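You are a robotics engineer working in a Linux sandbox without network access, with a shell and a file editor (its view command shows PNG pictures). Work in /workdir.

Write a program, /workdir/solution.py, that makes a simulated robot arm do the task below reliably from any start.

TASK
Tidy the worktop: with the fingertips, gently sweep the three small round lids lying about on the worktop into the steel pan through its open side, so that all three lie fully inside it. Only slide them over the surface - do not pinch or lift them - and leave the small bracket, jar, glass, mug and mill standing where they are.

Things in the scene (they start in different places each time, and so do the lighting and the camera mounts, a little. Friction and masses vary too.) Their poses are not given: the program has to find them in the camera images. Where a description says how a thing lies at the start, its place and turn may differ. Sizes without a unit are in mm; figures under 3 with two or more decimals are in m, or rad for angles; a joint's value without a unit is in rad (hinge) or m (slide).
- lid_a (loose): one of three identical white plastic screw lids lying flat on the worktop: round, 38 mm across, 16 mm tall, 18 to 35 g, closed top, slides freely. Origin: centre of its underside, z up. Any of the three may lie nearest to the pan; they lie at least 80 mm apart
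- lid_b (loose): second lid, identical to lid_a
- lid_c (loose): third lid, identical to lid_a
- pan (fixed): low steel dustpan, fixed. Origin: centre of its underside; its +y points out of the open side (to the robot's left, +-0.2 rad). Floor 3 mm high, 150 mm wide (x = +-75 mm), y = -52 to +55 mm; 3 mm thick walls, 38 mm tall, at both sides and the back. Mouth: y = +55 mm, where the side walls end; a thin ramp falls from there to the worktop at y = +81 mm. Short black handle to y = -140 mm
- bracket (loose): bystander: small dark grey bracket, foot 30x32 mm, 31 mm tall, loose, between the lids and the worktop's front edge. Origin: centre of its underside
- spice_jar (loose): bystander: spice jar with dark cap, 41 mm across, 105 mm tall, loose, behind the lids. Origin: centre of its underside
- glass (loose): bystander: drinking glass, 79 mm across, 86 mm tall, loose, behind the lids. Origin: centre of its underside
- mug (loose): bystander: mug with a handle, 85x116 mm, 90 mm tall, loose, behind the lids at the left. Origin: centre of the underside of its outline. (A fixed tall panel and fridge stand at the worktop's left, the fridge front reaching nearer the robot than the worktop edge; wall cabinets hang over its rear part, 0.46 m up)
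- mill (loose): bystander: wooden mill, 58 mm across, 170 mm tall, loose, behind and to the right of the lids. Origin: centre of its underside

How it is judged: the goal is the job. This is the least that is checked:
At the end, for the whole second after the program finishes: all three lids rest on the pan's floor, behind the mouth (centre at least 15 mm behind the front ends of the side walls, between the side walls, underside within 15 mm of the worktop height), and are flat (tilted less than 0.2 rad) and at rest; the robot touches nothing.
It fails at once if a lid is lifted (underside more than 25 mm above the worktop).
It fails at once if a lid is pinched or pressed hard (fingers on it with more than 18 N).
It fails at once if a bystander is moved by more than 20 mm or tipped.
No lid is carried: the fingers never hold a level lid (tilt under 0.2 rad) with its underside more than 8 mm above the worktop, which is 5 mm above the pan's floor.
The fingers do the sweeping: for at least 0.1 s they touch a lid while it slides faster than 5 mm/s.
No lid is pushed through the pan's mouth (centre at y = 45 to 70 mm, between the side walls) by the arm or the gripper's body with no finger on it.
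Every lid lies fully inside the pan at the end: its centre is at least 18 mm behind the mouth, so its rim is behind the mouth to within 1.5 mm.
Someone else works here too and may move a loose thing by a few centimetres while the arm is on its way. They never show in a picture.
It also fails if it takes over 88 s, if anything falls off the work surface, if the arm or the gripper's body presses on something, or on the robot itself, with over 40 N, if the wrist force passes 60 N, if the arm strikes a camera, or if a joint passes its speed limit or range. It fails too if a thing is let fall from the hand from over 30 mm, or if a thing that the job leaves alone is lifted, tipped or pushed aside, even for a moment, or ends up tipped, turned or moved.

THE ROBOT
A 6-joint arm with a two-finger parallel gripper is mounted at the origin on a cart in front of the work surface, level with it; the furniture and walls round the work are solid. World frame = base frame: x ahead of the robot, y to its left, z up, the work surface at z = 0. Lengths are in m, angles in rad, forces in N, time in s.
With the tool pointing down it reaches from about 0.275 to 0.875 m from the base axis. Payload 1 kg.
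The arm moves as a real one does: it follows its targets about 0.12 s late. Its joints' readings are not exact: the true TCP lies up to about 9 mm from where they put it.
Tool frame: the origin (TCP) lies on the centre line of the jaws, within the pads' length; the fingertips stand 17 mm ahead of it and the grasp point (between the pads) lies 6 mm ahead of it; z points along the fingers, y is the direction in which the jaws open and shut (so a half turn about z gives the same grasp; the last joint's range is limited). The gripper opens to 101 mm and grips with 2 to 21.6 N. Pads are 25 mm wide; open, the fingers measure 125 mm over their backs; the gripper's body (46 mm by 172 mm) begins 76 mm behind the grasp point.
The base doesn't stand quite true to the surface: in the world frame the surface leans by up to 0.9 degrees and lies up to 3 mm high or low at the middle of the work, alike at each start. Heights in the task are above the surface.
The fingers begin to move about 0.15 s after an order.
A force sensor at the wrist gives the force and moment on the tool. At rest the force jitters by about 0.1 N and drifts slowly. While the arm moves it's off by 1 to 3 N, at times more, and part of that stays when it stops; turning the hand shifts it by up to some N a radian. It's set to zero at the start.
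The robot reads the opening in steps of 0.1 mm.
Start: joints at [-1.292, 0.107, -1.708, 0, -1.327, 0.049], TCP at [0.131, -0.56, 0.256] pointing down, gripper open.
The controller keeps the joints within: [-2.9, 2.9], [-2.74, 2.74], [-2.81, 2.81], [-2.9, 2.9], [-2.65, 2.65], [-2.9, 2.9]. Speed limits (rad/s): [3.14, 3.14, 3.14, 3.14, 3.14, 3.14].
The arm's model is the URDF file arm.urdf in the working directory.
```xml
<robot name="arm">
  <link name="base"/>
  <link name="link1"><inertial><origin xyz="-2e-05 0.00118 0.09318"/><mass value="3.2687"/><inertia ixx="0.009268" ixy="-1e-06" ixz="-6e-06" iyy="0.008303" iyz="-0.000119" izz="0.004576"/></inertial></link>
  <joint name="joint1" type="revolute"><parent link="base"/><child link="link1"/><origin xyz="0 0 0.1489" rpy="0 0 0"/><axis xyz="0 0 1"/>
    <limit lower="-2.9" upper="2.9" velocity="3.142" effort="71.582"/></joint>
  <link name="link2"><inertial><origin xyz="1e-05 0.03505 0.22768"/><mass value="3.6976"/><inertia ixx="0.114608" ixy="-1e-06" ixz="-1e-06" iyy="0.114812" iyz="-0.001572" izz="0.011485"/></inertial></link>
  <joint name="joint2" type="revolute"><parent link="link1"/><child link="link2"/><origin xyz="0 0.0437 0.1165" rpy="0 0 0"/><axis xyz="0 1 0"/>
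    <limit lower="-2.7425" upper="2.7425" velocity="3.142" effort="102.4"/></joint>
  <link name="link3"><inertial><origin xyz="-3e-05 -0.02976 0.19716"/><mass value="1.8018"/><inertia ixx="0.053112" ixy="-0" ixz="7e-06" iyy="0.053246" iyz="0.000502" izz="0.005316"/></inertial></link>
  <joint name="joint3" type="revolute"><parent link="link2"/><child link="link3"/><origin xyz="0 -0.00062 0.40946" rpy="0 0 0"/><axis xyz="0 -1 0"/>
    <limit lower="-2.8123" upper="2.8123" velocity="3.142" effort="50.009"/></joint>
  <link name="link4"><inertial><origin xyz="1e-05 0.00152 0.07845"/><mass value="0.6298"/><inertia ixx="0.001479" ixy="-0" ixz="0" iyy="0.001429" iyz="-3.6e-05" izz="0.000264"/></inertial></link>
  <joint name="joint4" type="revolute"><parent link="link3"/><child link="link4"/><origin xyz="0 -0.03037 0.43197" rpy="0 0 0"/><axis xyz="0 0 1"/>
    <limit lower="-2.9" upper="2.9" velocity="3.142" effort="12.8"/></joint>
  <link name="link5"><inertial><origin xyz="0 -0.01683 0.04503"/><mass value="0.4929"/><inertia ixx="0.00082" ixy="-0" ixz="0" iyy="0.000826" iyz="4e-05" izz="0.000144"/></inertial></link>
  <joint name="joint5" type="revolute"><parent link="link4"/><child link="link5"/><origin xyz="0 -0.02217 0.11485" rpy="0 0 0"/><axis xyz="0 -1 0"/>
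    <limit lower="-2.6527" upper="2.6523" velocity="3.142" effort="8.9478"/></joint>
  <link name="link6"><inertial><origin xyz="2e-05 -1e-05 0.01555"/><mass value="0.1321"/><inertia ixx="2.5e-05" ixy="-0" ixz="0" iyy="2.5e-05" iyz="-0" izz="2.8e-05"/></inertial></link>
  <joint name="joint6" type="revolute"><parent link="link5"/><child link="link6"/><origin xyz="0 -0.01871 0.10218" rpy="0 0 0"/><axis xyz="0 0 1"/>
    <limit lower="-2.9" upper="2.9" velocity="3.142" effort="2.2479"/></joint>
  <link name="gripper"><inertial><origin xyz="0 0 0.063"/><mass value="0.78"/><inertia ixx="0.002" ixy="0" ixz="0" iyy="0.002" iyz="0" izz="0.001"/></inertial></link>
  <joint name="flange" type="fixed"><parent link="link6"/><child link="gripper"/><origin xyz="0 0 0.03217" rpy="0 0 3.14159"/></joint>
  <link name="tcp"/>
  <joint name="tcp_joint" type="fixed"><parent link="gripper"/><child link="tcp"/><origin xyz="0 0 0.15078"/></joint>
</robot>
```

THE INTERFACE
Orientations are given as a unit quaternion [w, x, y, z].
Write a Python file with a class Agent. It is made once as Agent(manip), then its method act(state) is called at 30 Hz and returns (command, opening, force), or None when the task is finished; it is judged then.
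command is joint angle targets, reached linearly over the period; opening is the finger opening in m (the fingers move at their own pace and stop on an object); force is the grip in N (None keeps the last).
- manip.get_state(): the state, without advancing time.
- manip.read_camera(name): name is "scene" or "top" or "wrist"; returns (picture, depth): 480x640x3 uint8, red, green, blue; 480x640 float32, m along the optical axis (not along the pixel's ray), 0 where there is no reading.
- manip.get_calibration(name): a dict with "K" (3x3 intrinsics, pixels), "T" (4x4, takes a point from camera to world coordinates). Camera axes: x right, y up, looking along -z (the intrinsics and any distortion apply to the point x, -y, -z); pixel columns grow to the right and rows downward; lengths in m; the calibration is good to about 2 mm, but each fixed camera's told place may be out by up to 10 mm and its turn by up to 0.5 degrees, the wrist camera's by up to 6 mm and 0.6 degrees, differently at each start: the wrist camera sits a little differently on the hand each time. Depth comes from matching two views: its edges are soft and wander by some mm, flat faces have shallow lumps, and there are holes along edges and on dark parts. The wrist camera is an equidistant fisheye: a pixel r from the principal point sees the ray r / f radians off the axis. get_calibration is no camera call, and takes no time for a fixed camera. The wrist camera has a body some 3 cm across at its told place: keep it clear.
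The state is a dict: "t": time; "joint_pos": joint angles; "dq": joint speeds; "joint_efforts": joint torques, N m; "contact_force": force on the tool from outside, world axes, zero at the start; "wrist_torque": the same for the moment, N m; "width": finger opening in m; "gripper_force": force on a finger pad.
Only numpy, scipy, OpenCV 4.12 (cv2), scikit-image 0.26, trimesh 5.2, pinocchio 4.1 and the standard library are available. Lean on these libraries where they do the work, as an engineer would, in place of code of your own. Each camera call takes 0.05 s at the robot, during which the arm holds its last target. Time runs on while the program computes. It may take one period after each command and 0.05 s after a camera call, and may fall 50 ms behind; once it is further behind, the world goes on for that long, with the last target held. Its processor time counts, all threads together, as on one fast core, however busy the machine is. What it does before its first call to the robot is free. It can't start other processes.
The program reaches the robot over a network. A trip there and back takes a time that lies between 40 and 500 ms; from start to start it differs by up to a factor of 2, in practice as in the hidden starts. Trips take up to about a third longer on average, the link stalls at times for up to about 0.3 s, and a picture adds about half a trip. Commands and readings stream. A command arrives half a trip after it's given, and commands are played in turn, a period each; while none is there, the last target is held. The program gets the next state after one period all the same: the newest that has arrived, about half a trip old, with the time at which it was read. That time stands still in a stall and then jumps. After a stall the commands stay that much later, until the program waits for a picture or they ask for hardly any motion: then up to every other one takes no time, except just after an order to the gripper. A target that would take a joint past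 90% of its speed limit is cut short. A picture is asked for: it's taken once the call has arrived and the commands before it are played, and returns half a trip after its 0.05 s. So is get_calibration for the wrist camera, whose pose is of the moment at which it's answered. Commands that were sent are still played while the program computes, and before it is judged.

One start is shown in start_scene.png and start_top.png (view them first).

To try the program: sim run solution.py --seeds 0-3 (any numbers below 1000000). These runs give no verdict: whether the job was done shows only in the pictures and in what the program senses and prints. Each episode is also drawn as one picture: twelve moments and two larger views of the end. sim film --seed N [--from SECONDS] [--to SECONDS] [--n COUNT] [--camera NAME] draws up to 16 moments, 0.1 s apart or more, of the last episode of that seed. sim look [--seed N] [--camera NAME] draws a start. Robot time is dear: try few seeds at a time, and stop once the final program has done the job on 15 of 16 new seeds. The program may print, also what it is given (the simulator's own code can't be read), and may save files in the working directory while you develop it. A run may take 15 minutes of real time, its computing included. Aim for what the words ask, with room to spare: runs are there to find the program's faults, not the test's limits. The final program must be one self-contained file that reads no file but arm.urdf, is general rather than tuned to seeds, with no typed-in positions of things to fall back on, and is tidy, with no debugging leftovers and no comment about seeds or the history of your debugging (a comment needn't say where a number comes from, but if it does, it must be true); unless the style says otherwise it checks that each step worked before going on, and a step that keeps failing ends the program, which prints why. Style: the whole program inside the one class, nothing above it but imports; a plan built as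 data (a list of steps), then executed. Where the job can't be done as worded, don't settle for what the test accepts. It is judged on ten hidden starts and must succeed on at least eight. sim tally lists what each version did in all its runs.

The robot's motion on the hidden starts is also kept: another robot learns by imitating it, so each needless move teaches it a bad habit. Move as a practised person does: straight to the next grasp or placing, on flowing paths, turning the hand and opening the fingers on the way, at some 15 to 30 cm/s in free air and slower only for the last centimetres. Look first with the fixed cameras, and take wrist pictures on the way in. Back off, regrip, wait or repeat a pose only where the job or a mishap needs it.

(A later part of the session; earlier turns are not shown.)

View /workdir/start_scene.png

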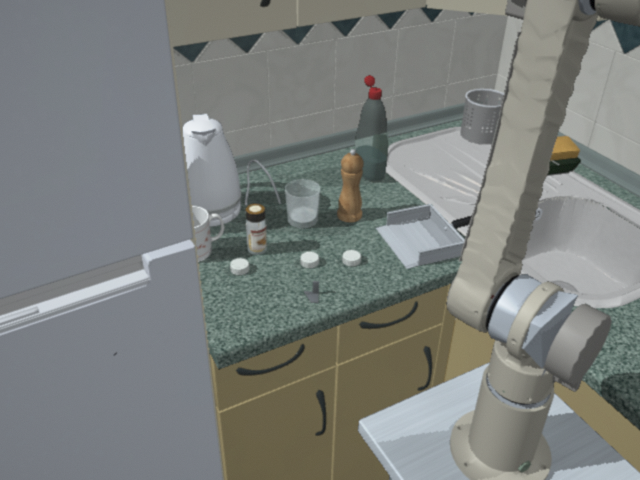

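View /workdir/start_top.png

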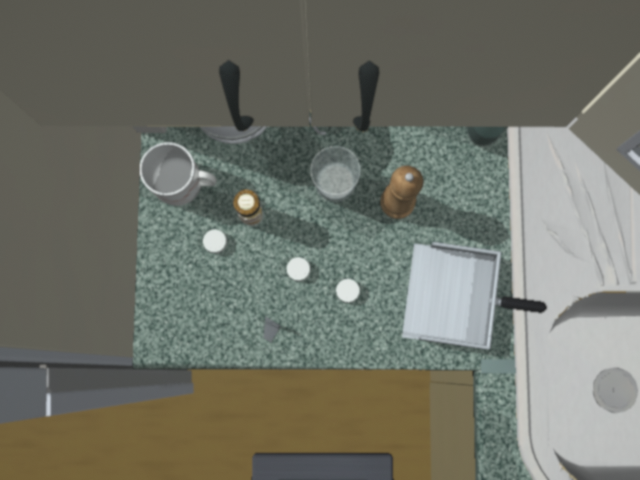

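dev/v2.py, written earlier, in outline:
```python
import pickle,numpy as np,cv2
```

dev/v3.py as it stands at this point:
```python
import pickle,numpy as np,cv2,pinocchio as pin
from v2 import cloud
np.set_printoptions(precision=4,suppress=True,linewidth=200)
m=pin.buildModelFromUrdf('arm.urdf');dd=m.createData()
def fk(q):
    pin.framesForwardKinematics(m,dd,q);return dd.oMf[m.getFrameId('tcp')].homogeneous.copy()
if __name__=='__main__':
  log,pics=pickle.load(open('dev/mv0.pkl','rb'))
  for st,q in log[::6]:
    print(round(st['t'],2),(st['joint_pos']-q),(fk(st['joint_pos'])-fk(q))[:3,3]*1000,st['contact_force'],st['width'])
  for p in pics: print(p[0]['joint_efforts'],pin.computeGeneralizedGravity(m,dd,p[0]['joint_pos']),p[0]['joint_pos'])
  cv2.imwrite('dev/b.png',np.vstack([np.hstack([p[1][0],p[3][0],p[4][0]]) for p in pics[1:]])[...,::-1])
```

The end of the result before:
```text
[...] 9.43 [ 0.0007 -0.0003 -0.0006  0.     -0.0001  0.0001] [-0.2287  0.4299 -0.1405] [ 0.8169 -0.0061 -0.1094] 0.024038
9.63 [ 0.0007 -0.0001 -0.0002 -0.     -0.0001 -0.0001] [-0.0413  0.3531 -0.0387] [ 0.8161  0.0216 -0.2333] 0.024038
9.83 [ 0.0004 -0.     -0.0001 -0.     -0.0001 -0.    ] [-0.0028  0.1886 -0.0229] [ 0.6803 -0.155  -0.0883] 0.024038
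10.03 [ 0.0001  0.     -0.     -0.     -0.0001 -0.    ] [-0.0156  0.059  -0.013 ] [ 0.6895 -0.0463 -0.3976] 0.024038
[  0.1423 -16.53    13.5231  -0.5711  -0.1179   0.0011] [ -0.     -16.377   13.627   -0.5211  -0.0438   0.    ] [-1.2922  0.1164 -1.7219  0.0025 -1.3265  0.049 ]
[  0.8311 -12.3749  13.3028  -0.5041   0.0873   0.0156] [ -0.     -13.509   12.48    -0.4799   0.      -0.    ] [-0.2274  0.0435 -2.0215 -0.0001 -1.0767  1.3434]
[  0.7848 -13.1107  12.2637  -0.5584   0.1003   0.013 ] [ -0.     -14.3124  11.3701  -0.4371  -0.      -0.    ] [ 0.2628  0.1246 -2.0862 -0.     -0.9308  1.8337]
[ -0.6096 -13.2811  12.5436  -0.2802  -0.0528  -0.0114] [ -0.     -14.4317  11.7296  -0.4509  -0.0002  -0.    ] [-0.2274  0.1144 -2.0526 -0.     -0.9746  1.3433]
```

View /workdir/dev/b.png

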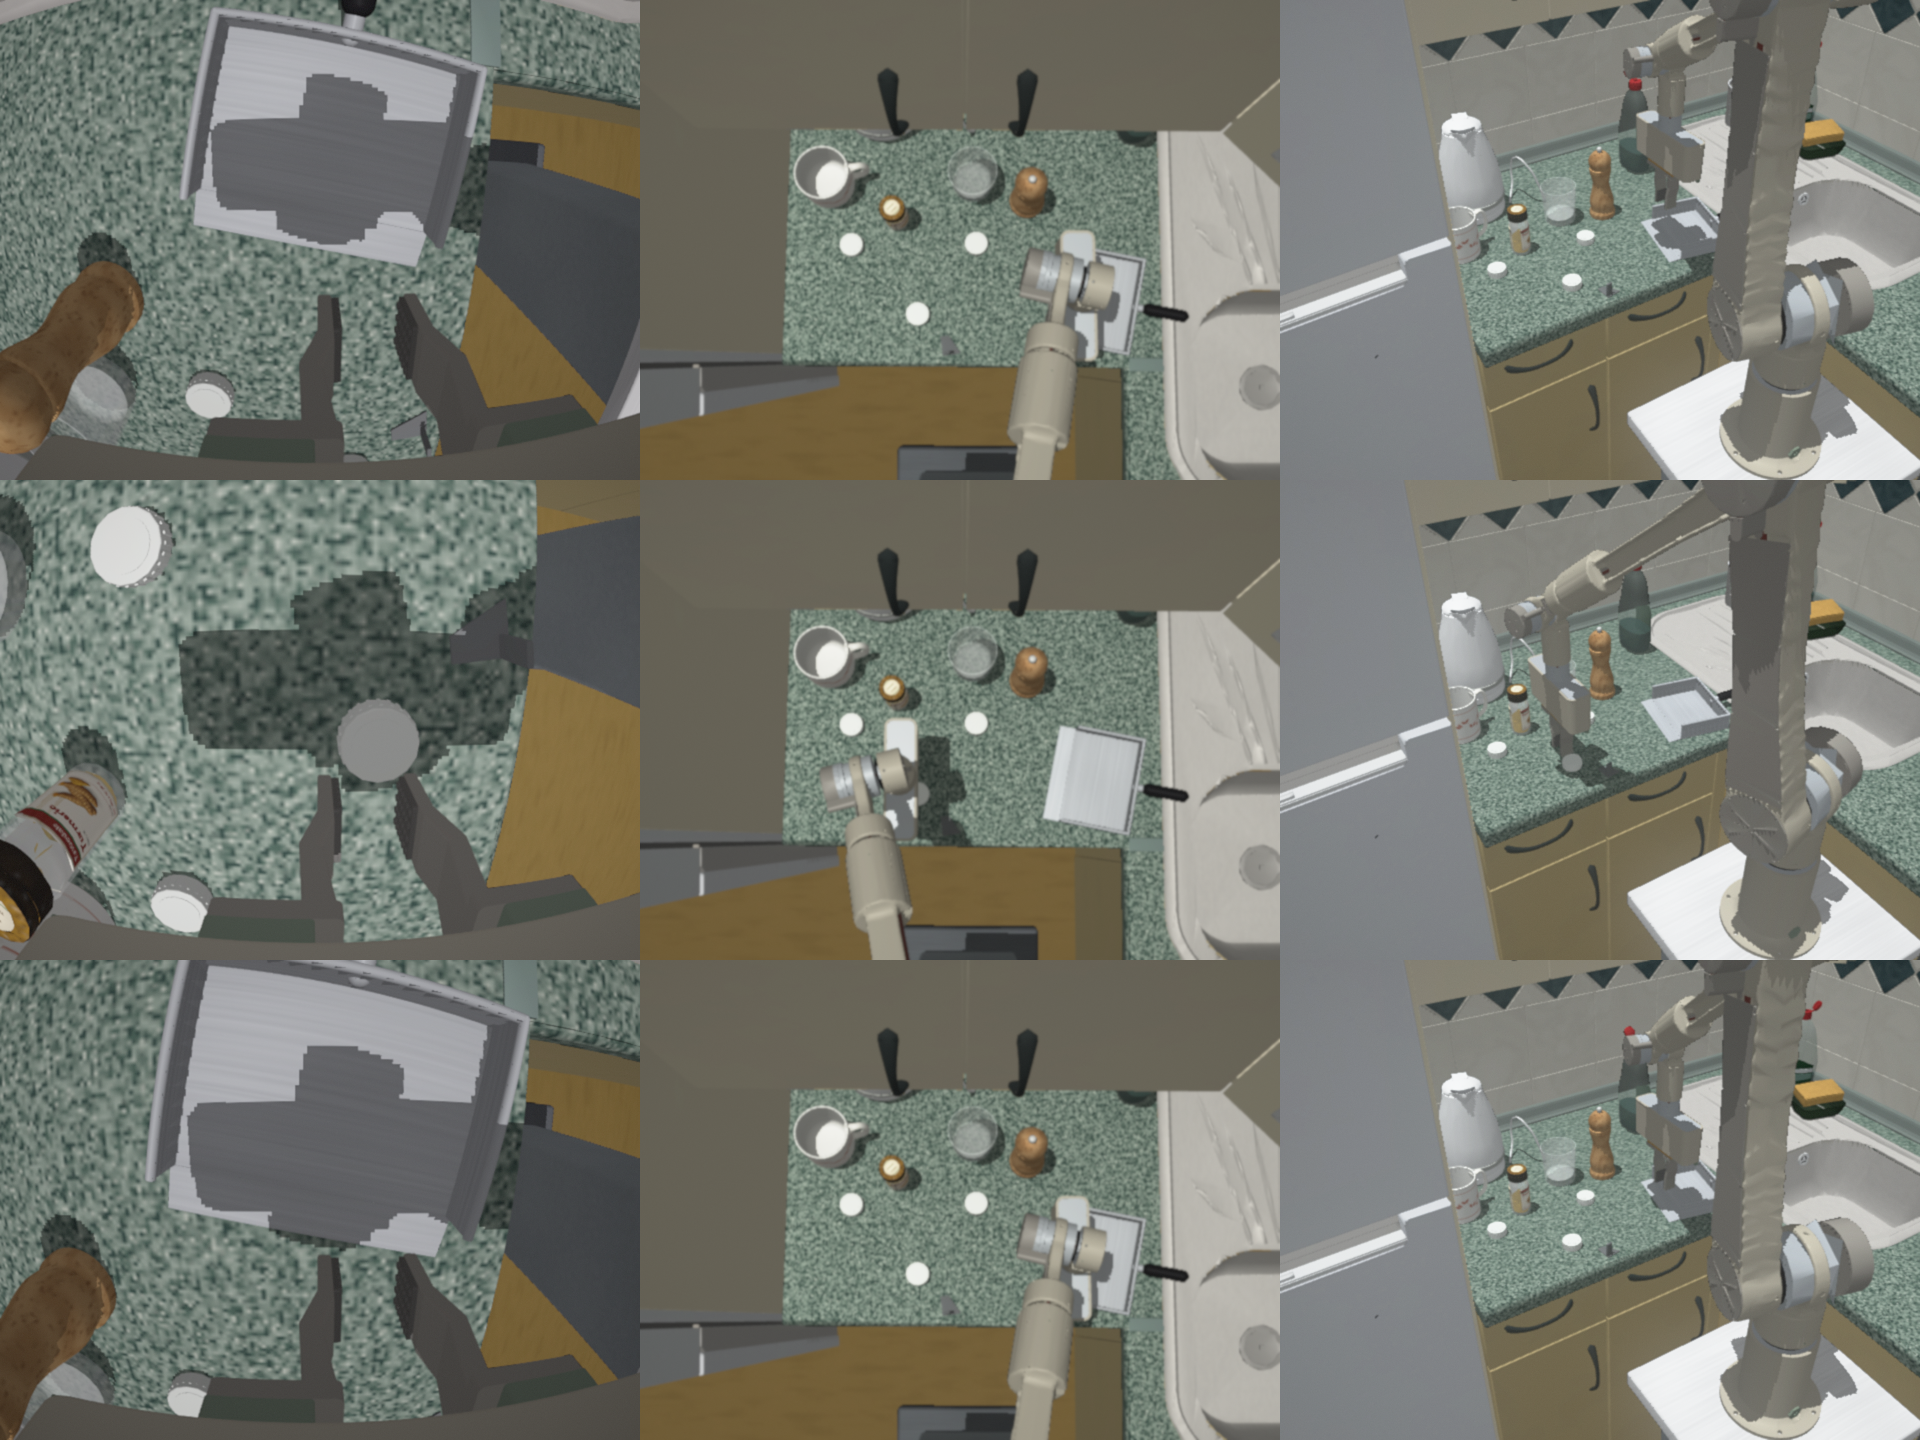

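```bash
cd /workdir; cat > dev/v4.py <<'E'
import pickle,numpy as np,cv2
from v2 import cloud
from v3 import fk
log,pics=pickle.load(open('dev/mv0.pkl','rb'))
def plot(Q,a,b,col=None):
    im=np.zeros((480,640,3),'u1')
    for g in range(-80,81,10): cv2.line(im,(320+g*4,0),(320+g*4,480),(60,60,60) if g else (0,0,200))
    for g in range(-90,30,10): cv2.line(im,(0,360+g*4),(640,360+g*4),(60,60,60) if g else (0,0,200))
    u=(320+Q[:,a]*4000).astype(int);v=(360+Q[:,b]*4000).astype(int);k=(u>=0)&(u<640)&(v>=0)&(v<480)
    im[v[k],u[k]]=255;return im
out=[]
for p in pics[1:]:
    T=fk(p[0]['joint_pos']);dep=p[1][1];P=cloud(dep,p[2],True)[dep>0];Q=(P-T[:3,3])@T[:3,:3]
    print(np.linalg.inv(T)@p[2]['T'])
    F=Q[(Q[:,2]<.03)&(abs(Q[:,1])<.1)&(abs(Q[:,0])<.04)]
    out.append(np.hstack([plot(F,1,2),plot(F[F[:,1]<0],0,2),plot(F[F[:,1]>0],0,2)]))
    k=abs(P[:,2])<.012
    for th in [.006,.003,.002,.002]:
        A=np.c_[P[:,:2]-T[:2,3],np.ones(len(P))];c=np.linalg.lstsq(A[k],P[k,2],rcond=None)[0];r=P[:,2]-A@c;k=abs(r)<th
    print('plane',c,r[k].std())
    PP=cloud(dep,p[2],True);H=PP[...,2]-(PP[...,:2]-T[:2,3])@c[:2]-c[2]
    h=cv2.applyColorMap(np.clip((H+.005)/.045*255,0,255).astype('u1'),cv2.COLORMAP_TURBO);h[dep==0]=0
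    out.append(h)
cv2.imwrite('dev/a.png',np.vstack([out[0],out[2],np.hstack(out[1::2])]))
E
python3 dev/v4.py
```

View /workdir/dev/a.png

```text
[[-0.0006  0.9578  0.2873  0.076 ]
 [ 1.      0.0006 -0.     -0.0176]
 [-0.0002  0.2873 -0.9578 -0.1299]
 [ 0.      0.      0.      1.    ]]
plane [ 0.0087 -0.0117  0.0058] 0.0009372909785887359
[[-0.0005  0.9579  0.2873  0.076 ]
 [ 1.      0.0005 -0.     -0.0176]
 [-0.0002  0.2873 -0.9579 -0.1299]
 [ 0.      0.      0.      1.    ]]
plane [ 0.0122 -0.0044  0.0032] 0.0006540096080928343
[[-0.0006  0.9578  0.2873  0.0761]
 [ 1.      0.0006  0.     -0.0176]
 [-0.0002  0.2873 -0.9578 -0.1299]
 [ 0.      0.      0.      1.    ]]
plane [ 0.0033 -0.0174  0.0064] 0.0010063926663619357
```

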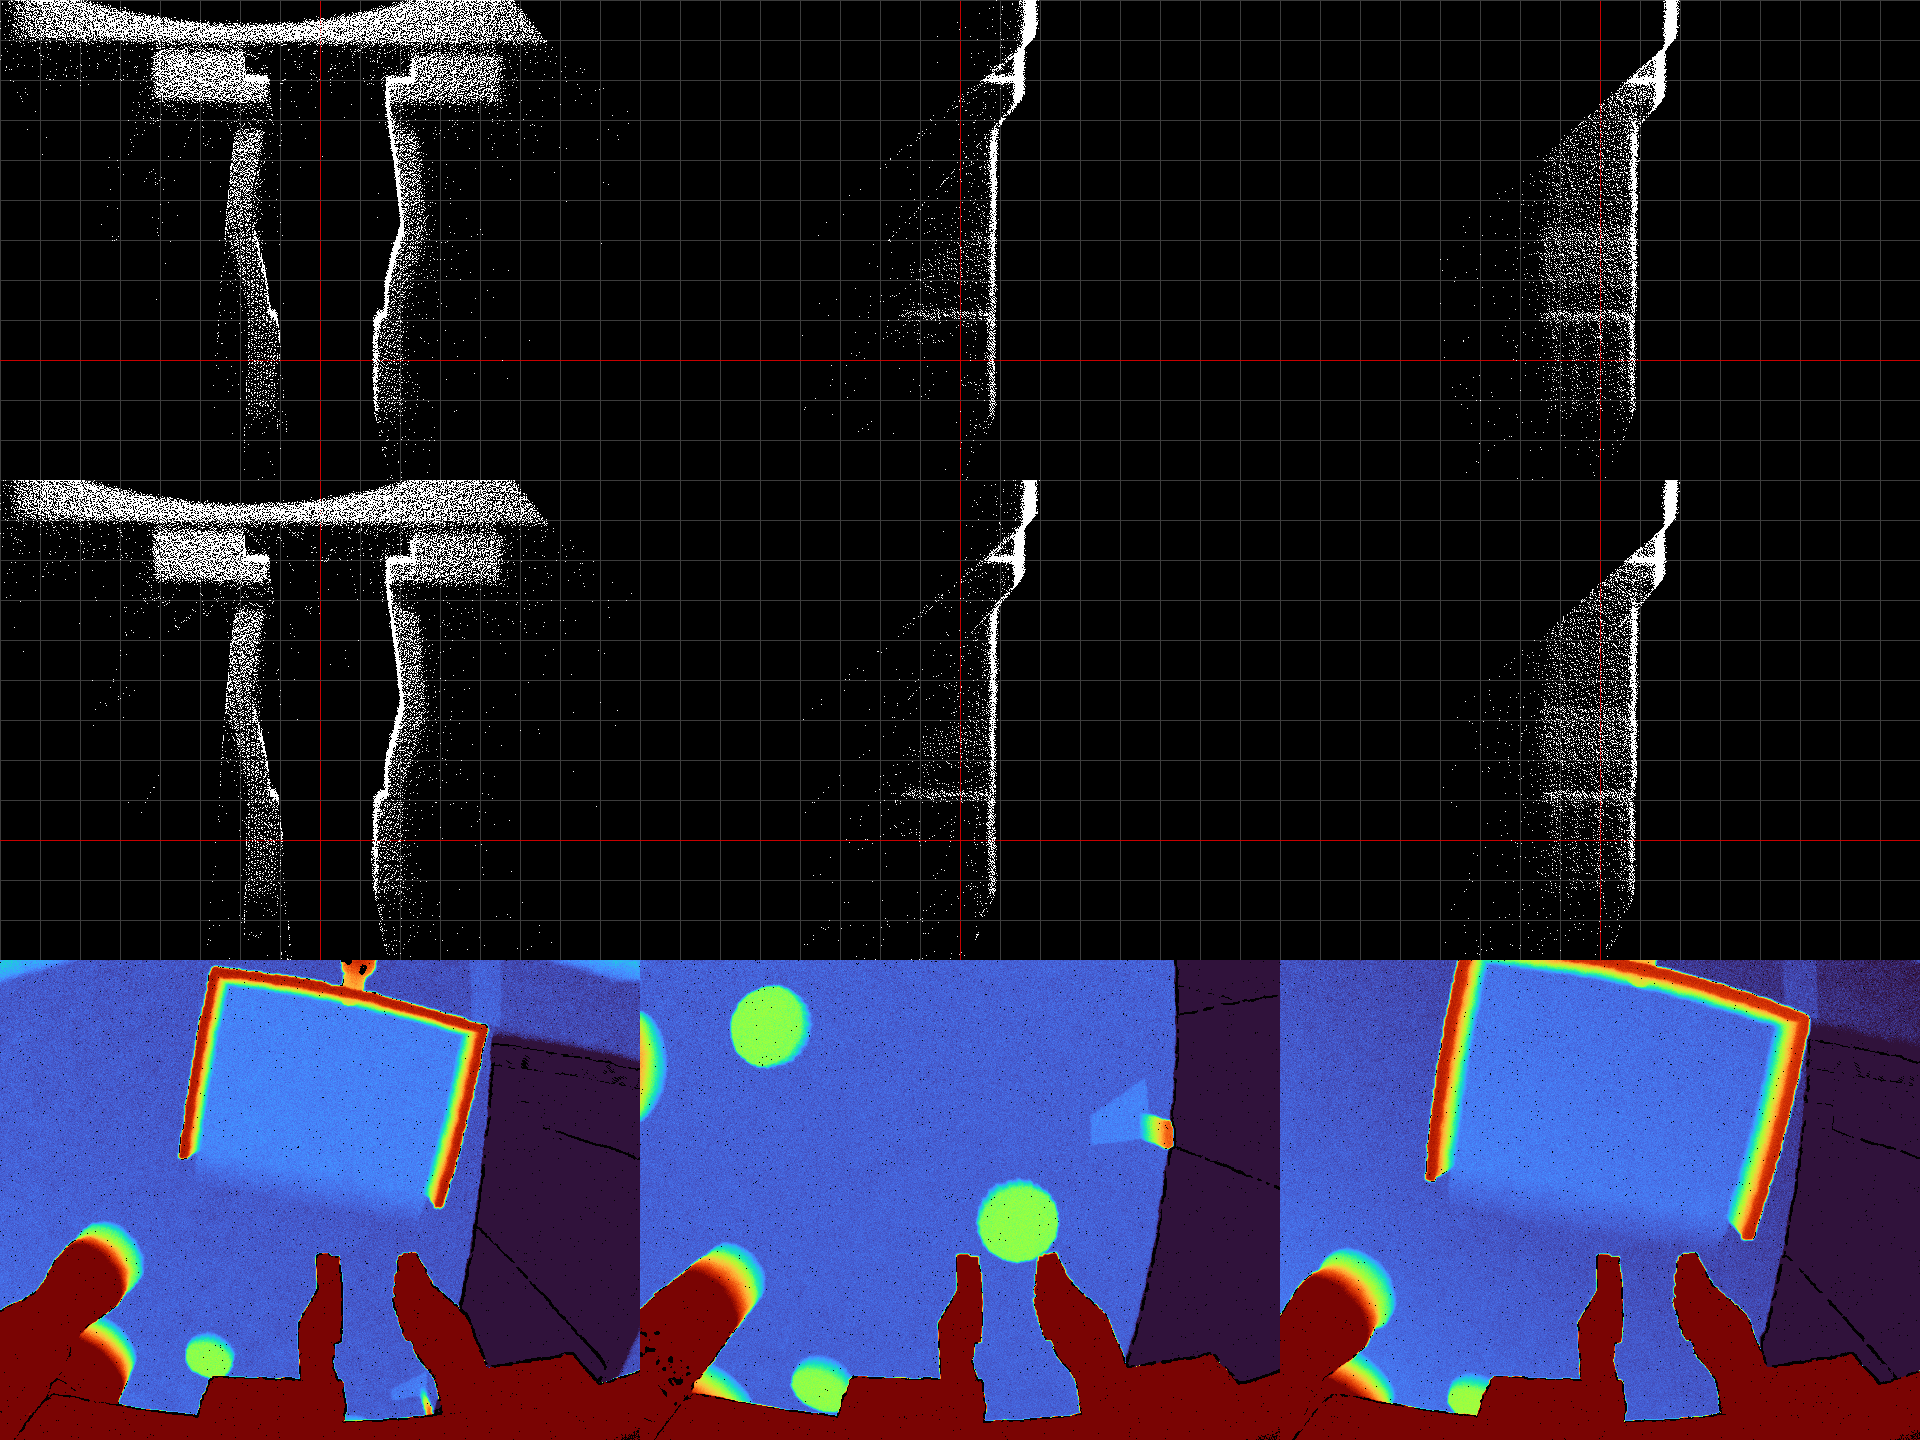

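```bash
cd /workdir; mkdir -p dev/lay; cat > dev/cap2.py <<'E'
import numpy as np, pickle
class Agent:
    def __init__(s, m):
        s.m=m
    def act(s, st):
        d={'st':st,'top':s.m.read_camera('top'),'topc':s.m.get_calibration('top')}
        k='%d'%(d['topc']['T'][2,3]*1e7)
        print('KEY',k)
        pickle.dump(d,open(f'/workdir/dev/lay/k{k}.pkl','wb'))
        return None
E
sim run dev/cap2.py --seeds 0-23 > dev/o.txt; python3 - <<'E'
import re,os,pickle,cv2,numpy as np
t=open('dev/o.txt').read()
for s,k in re.findall(r'seed (\d+): ran.*?KEY (\d+)',t,re.S): os.rename(f'dev/lay/k{k}.pkl',f'dev/lay/{s}.pkl')
ims=[]
for s in range(24):
    im=pickle.load(open(f'dev/lay/{s}.pkl','rb'))['top'][0][110:400,110:570,::-1].copy();cv2.putText(im,str(s),(5,20),0,.7,(0,0,255),2);ims.append(im)
cv2.imwrite('dev/a.png',np.vstack([np.hstack(ims[i:i+4]) for i in range(0,24,4)]))
E
```

View /workdir/dev/a.png

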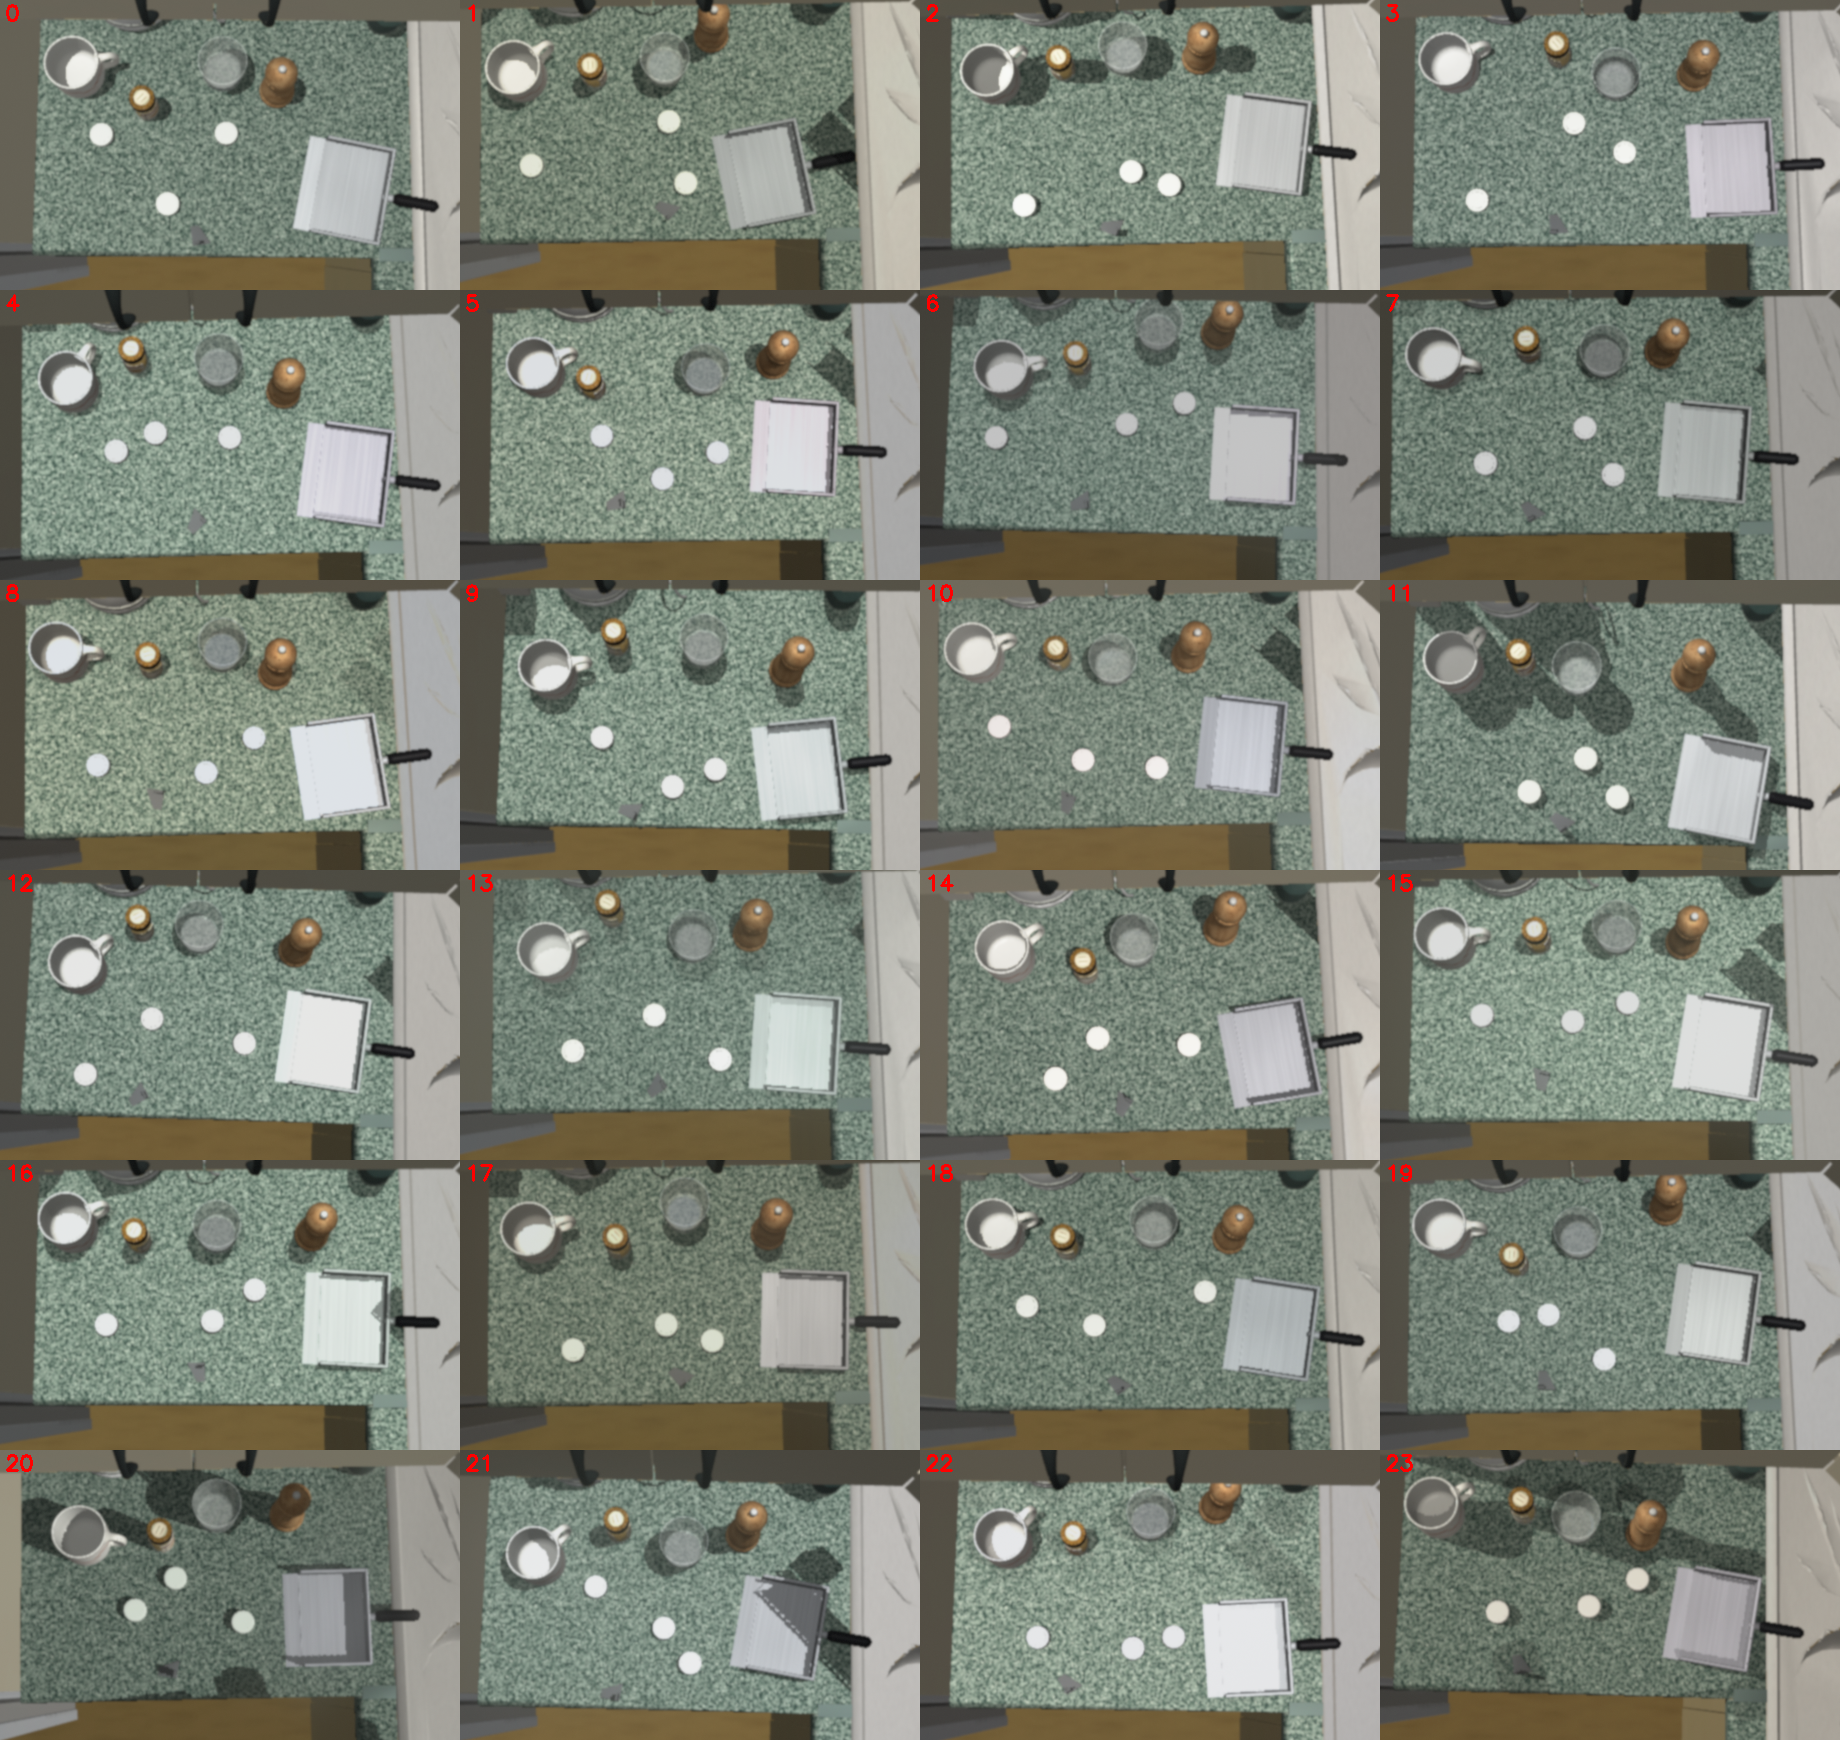

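```bash
cd /workdir; cat > dev/v5.py <<'E'
import pickle,numpy as np,cv2,scipy
from v2 import cloud
from v3 import fk
print(scipy.__version__,np.__version__)
log,pics=pickle.load(open('dev/mv0.pkl','rb'))
p=pics[2];T=fk(p[0]['joint_pos']);dep=p[3][1];P=cloud(dep,pics[0][2])[dep>0]
q1=p[0]['joint_pos'][0];r=(P[:,:2]-T[:2,3])@[np.cos(q1),np.sin(q1)];l=(P[:,:2]-T[:2,3])@[-np.sin(q1),np.cos(q1)];z=P[:,2]-T[2,3]
for r0 in np.arange(-.3,.08,.02):
    k=(r>r0)&(r<r0+.02)&(z>.24)&(z<.7)&(abs(l)<.13)
    if k.sum()>20: print(round(r0,2),np.percentile(l[k],[1,99]).round(3),np.percentile(z[k],[50,99]).round(3))
k=(z>.05)&(z<.2)&(abs(l)<.12)&(abs(r)<.1);print('body',np.percentile(P[k]-T[:3,3],[1,50,99],axis=0))
d=pickle.load(open('dev/cap0.pkl','rb'));P=cloud(d['scene'][1],d['scenec'])[d['scene'][1]>0]
k=(P[:,2]>.45)&(P[:,0]>.45)&(abs(P[:,1])<.28);print('cab',np.percentile(P[k],[1,50,99],axis=0))
P=cloud(d['top'][1],d['topc'])[d['top'][1]>0]
k=(P[:,2]>.45)&(P[:,0]>.45)&(abs(P[:,1])<.15);print('cab',np.percentile(P[k],[1,10,50,99],axis=0))
ims=[]
for s in [0,1,6,8,11,13,20,23,14,21,17,5]:
    im=pickle.load(open(f'dev/lay/{s}.pkl','rb'))['top'][0][110:400,110:570].astype('f4')
    b=cv2.GaussianBlur(im,(0,0),1.5)+1;c=np.log(b[...,1]**2/(b[...,0]*b[...,2]))/2
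    m=np.median(c[100:230,50:280]);print(s,m,c[100:230,50:280].min())
    ims.append(cv2.applyColorMap(np.clip((c-m+.2)/.3*255,0,255).astype('u1'),cv2.COLORMAP_TURBO))
cv2.imwrite('dev/a.png',np.vstack([np.hstack(ims[i:i+4]) for i in range(0,12,4)]))
E
python3 dev/v5.py
```

View /workdir/dev/a.png

```text
1.16.1 2.3.5
-0.2 [0.028 0.067] [0.448 0.457]
-0.18 [0.02  0.081] [0.436 0.446]
-0.16 [0.016 0.072] [0.424 0.432]
-0.14 [0.017 0.07 ] [0.421 0.431]
-0.12 [0.016 0.071] [0.405 0.419]
-0.1 [0.016 0.076] [0.39  0.403]
-0.08 [0.019 0.077] [0.366 0.388]
-0.06 [0.02  0.069] [0.358 0.369]
-0.04 [-0.006  0.083] [0.319 0.339]
-0.02 [-0.018  0.087] [0.307 0.324]
0.0 [-0.018  0.085] [0.308 0.315]
0.02 [-0.011  0.088] [0.298 0.306]
body [[-0.081  -0.0197  0.0853]
 [-0.0232 -0.0013  0.1482]
 [ 0.0884  0.0735  0.1936]]
cab [[ 0.6354 -0.1784  0.4512]
 [ 0.6443  0.1342  0.4756]
 [ 0.6522  0.2625  0.5165]]
cab [[ 0.6278 -0.1469  0.4803]
 [ 0.6533 -0.1187  0.533 ]
 [ 0.6548  0.0043  0.6751]
 [ 0.6592  0.1472  0.7854]]
0 0.113742605 0.013450348
1 0.12280754 0.019432867
6 0.1071436 -7.063649e-05
8 0.11881462 -0.00040499875
11 0.10891773 -0.009400448
13 0.11596601 0.004475353
20 0.11371991 0.0039917203
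23 0.11659412 0.014733322
14 0.10882191 -0.005427536
21 0.10632202 -0.0017398732
17 0.11692819 0.023313228
5 0.11450467 -0.0018182935
```

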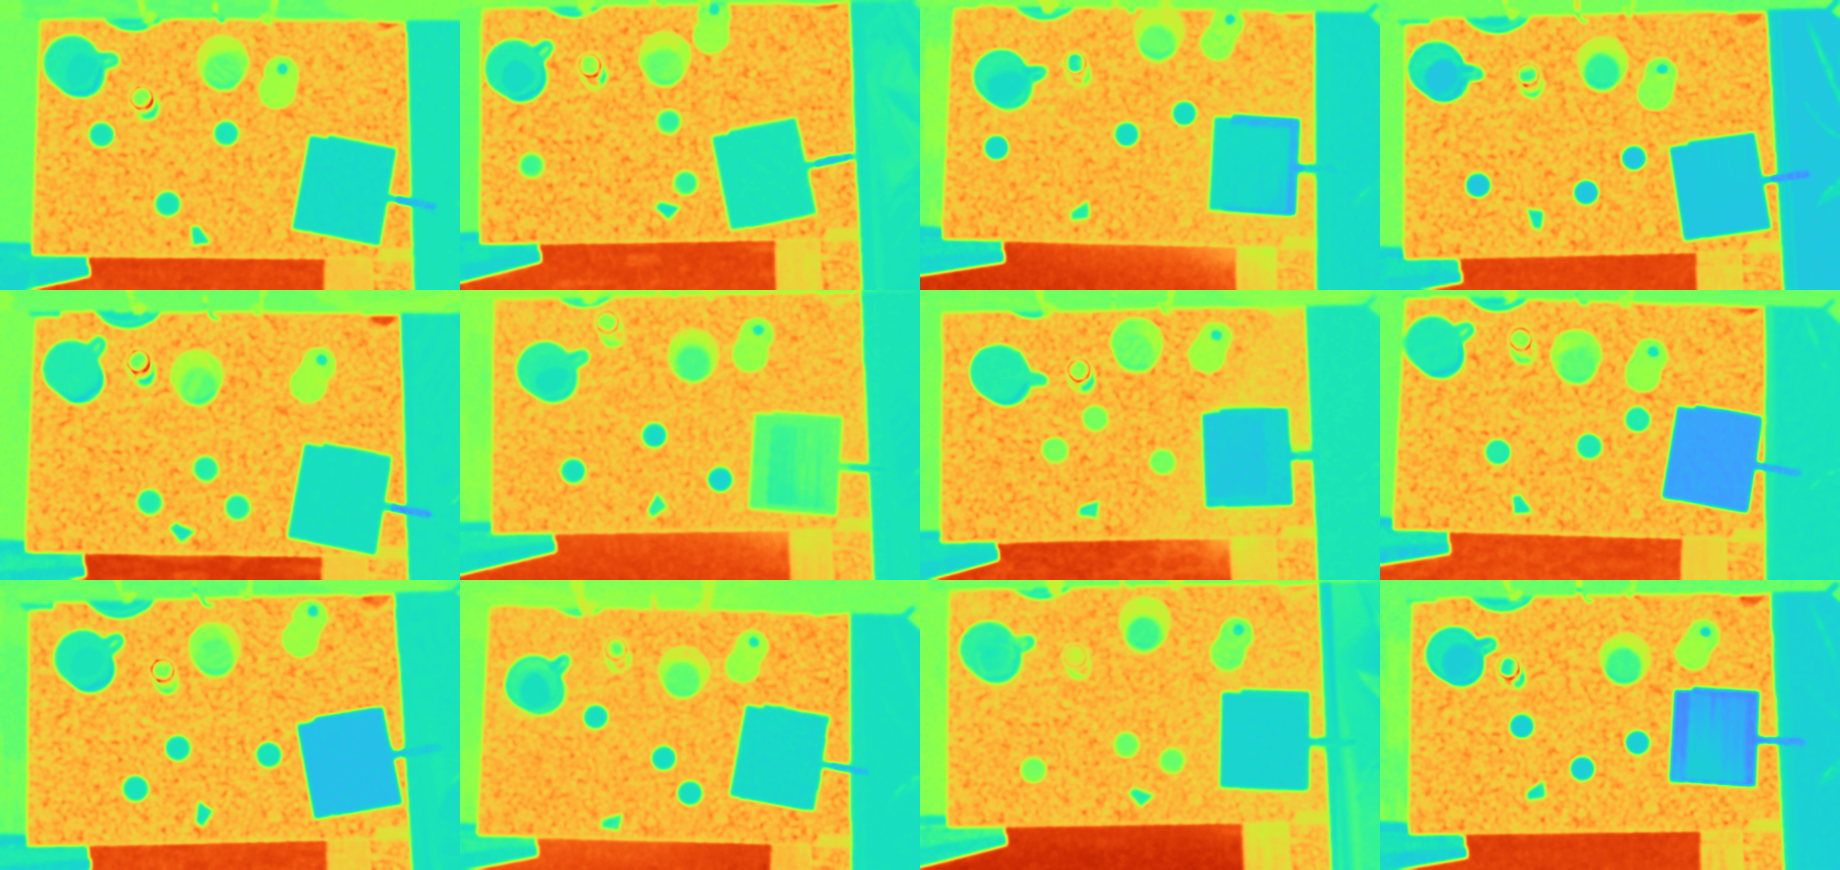

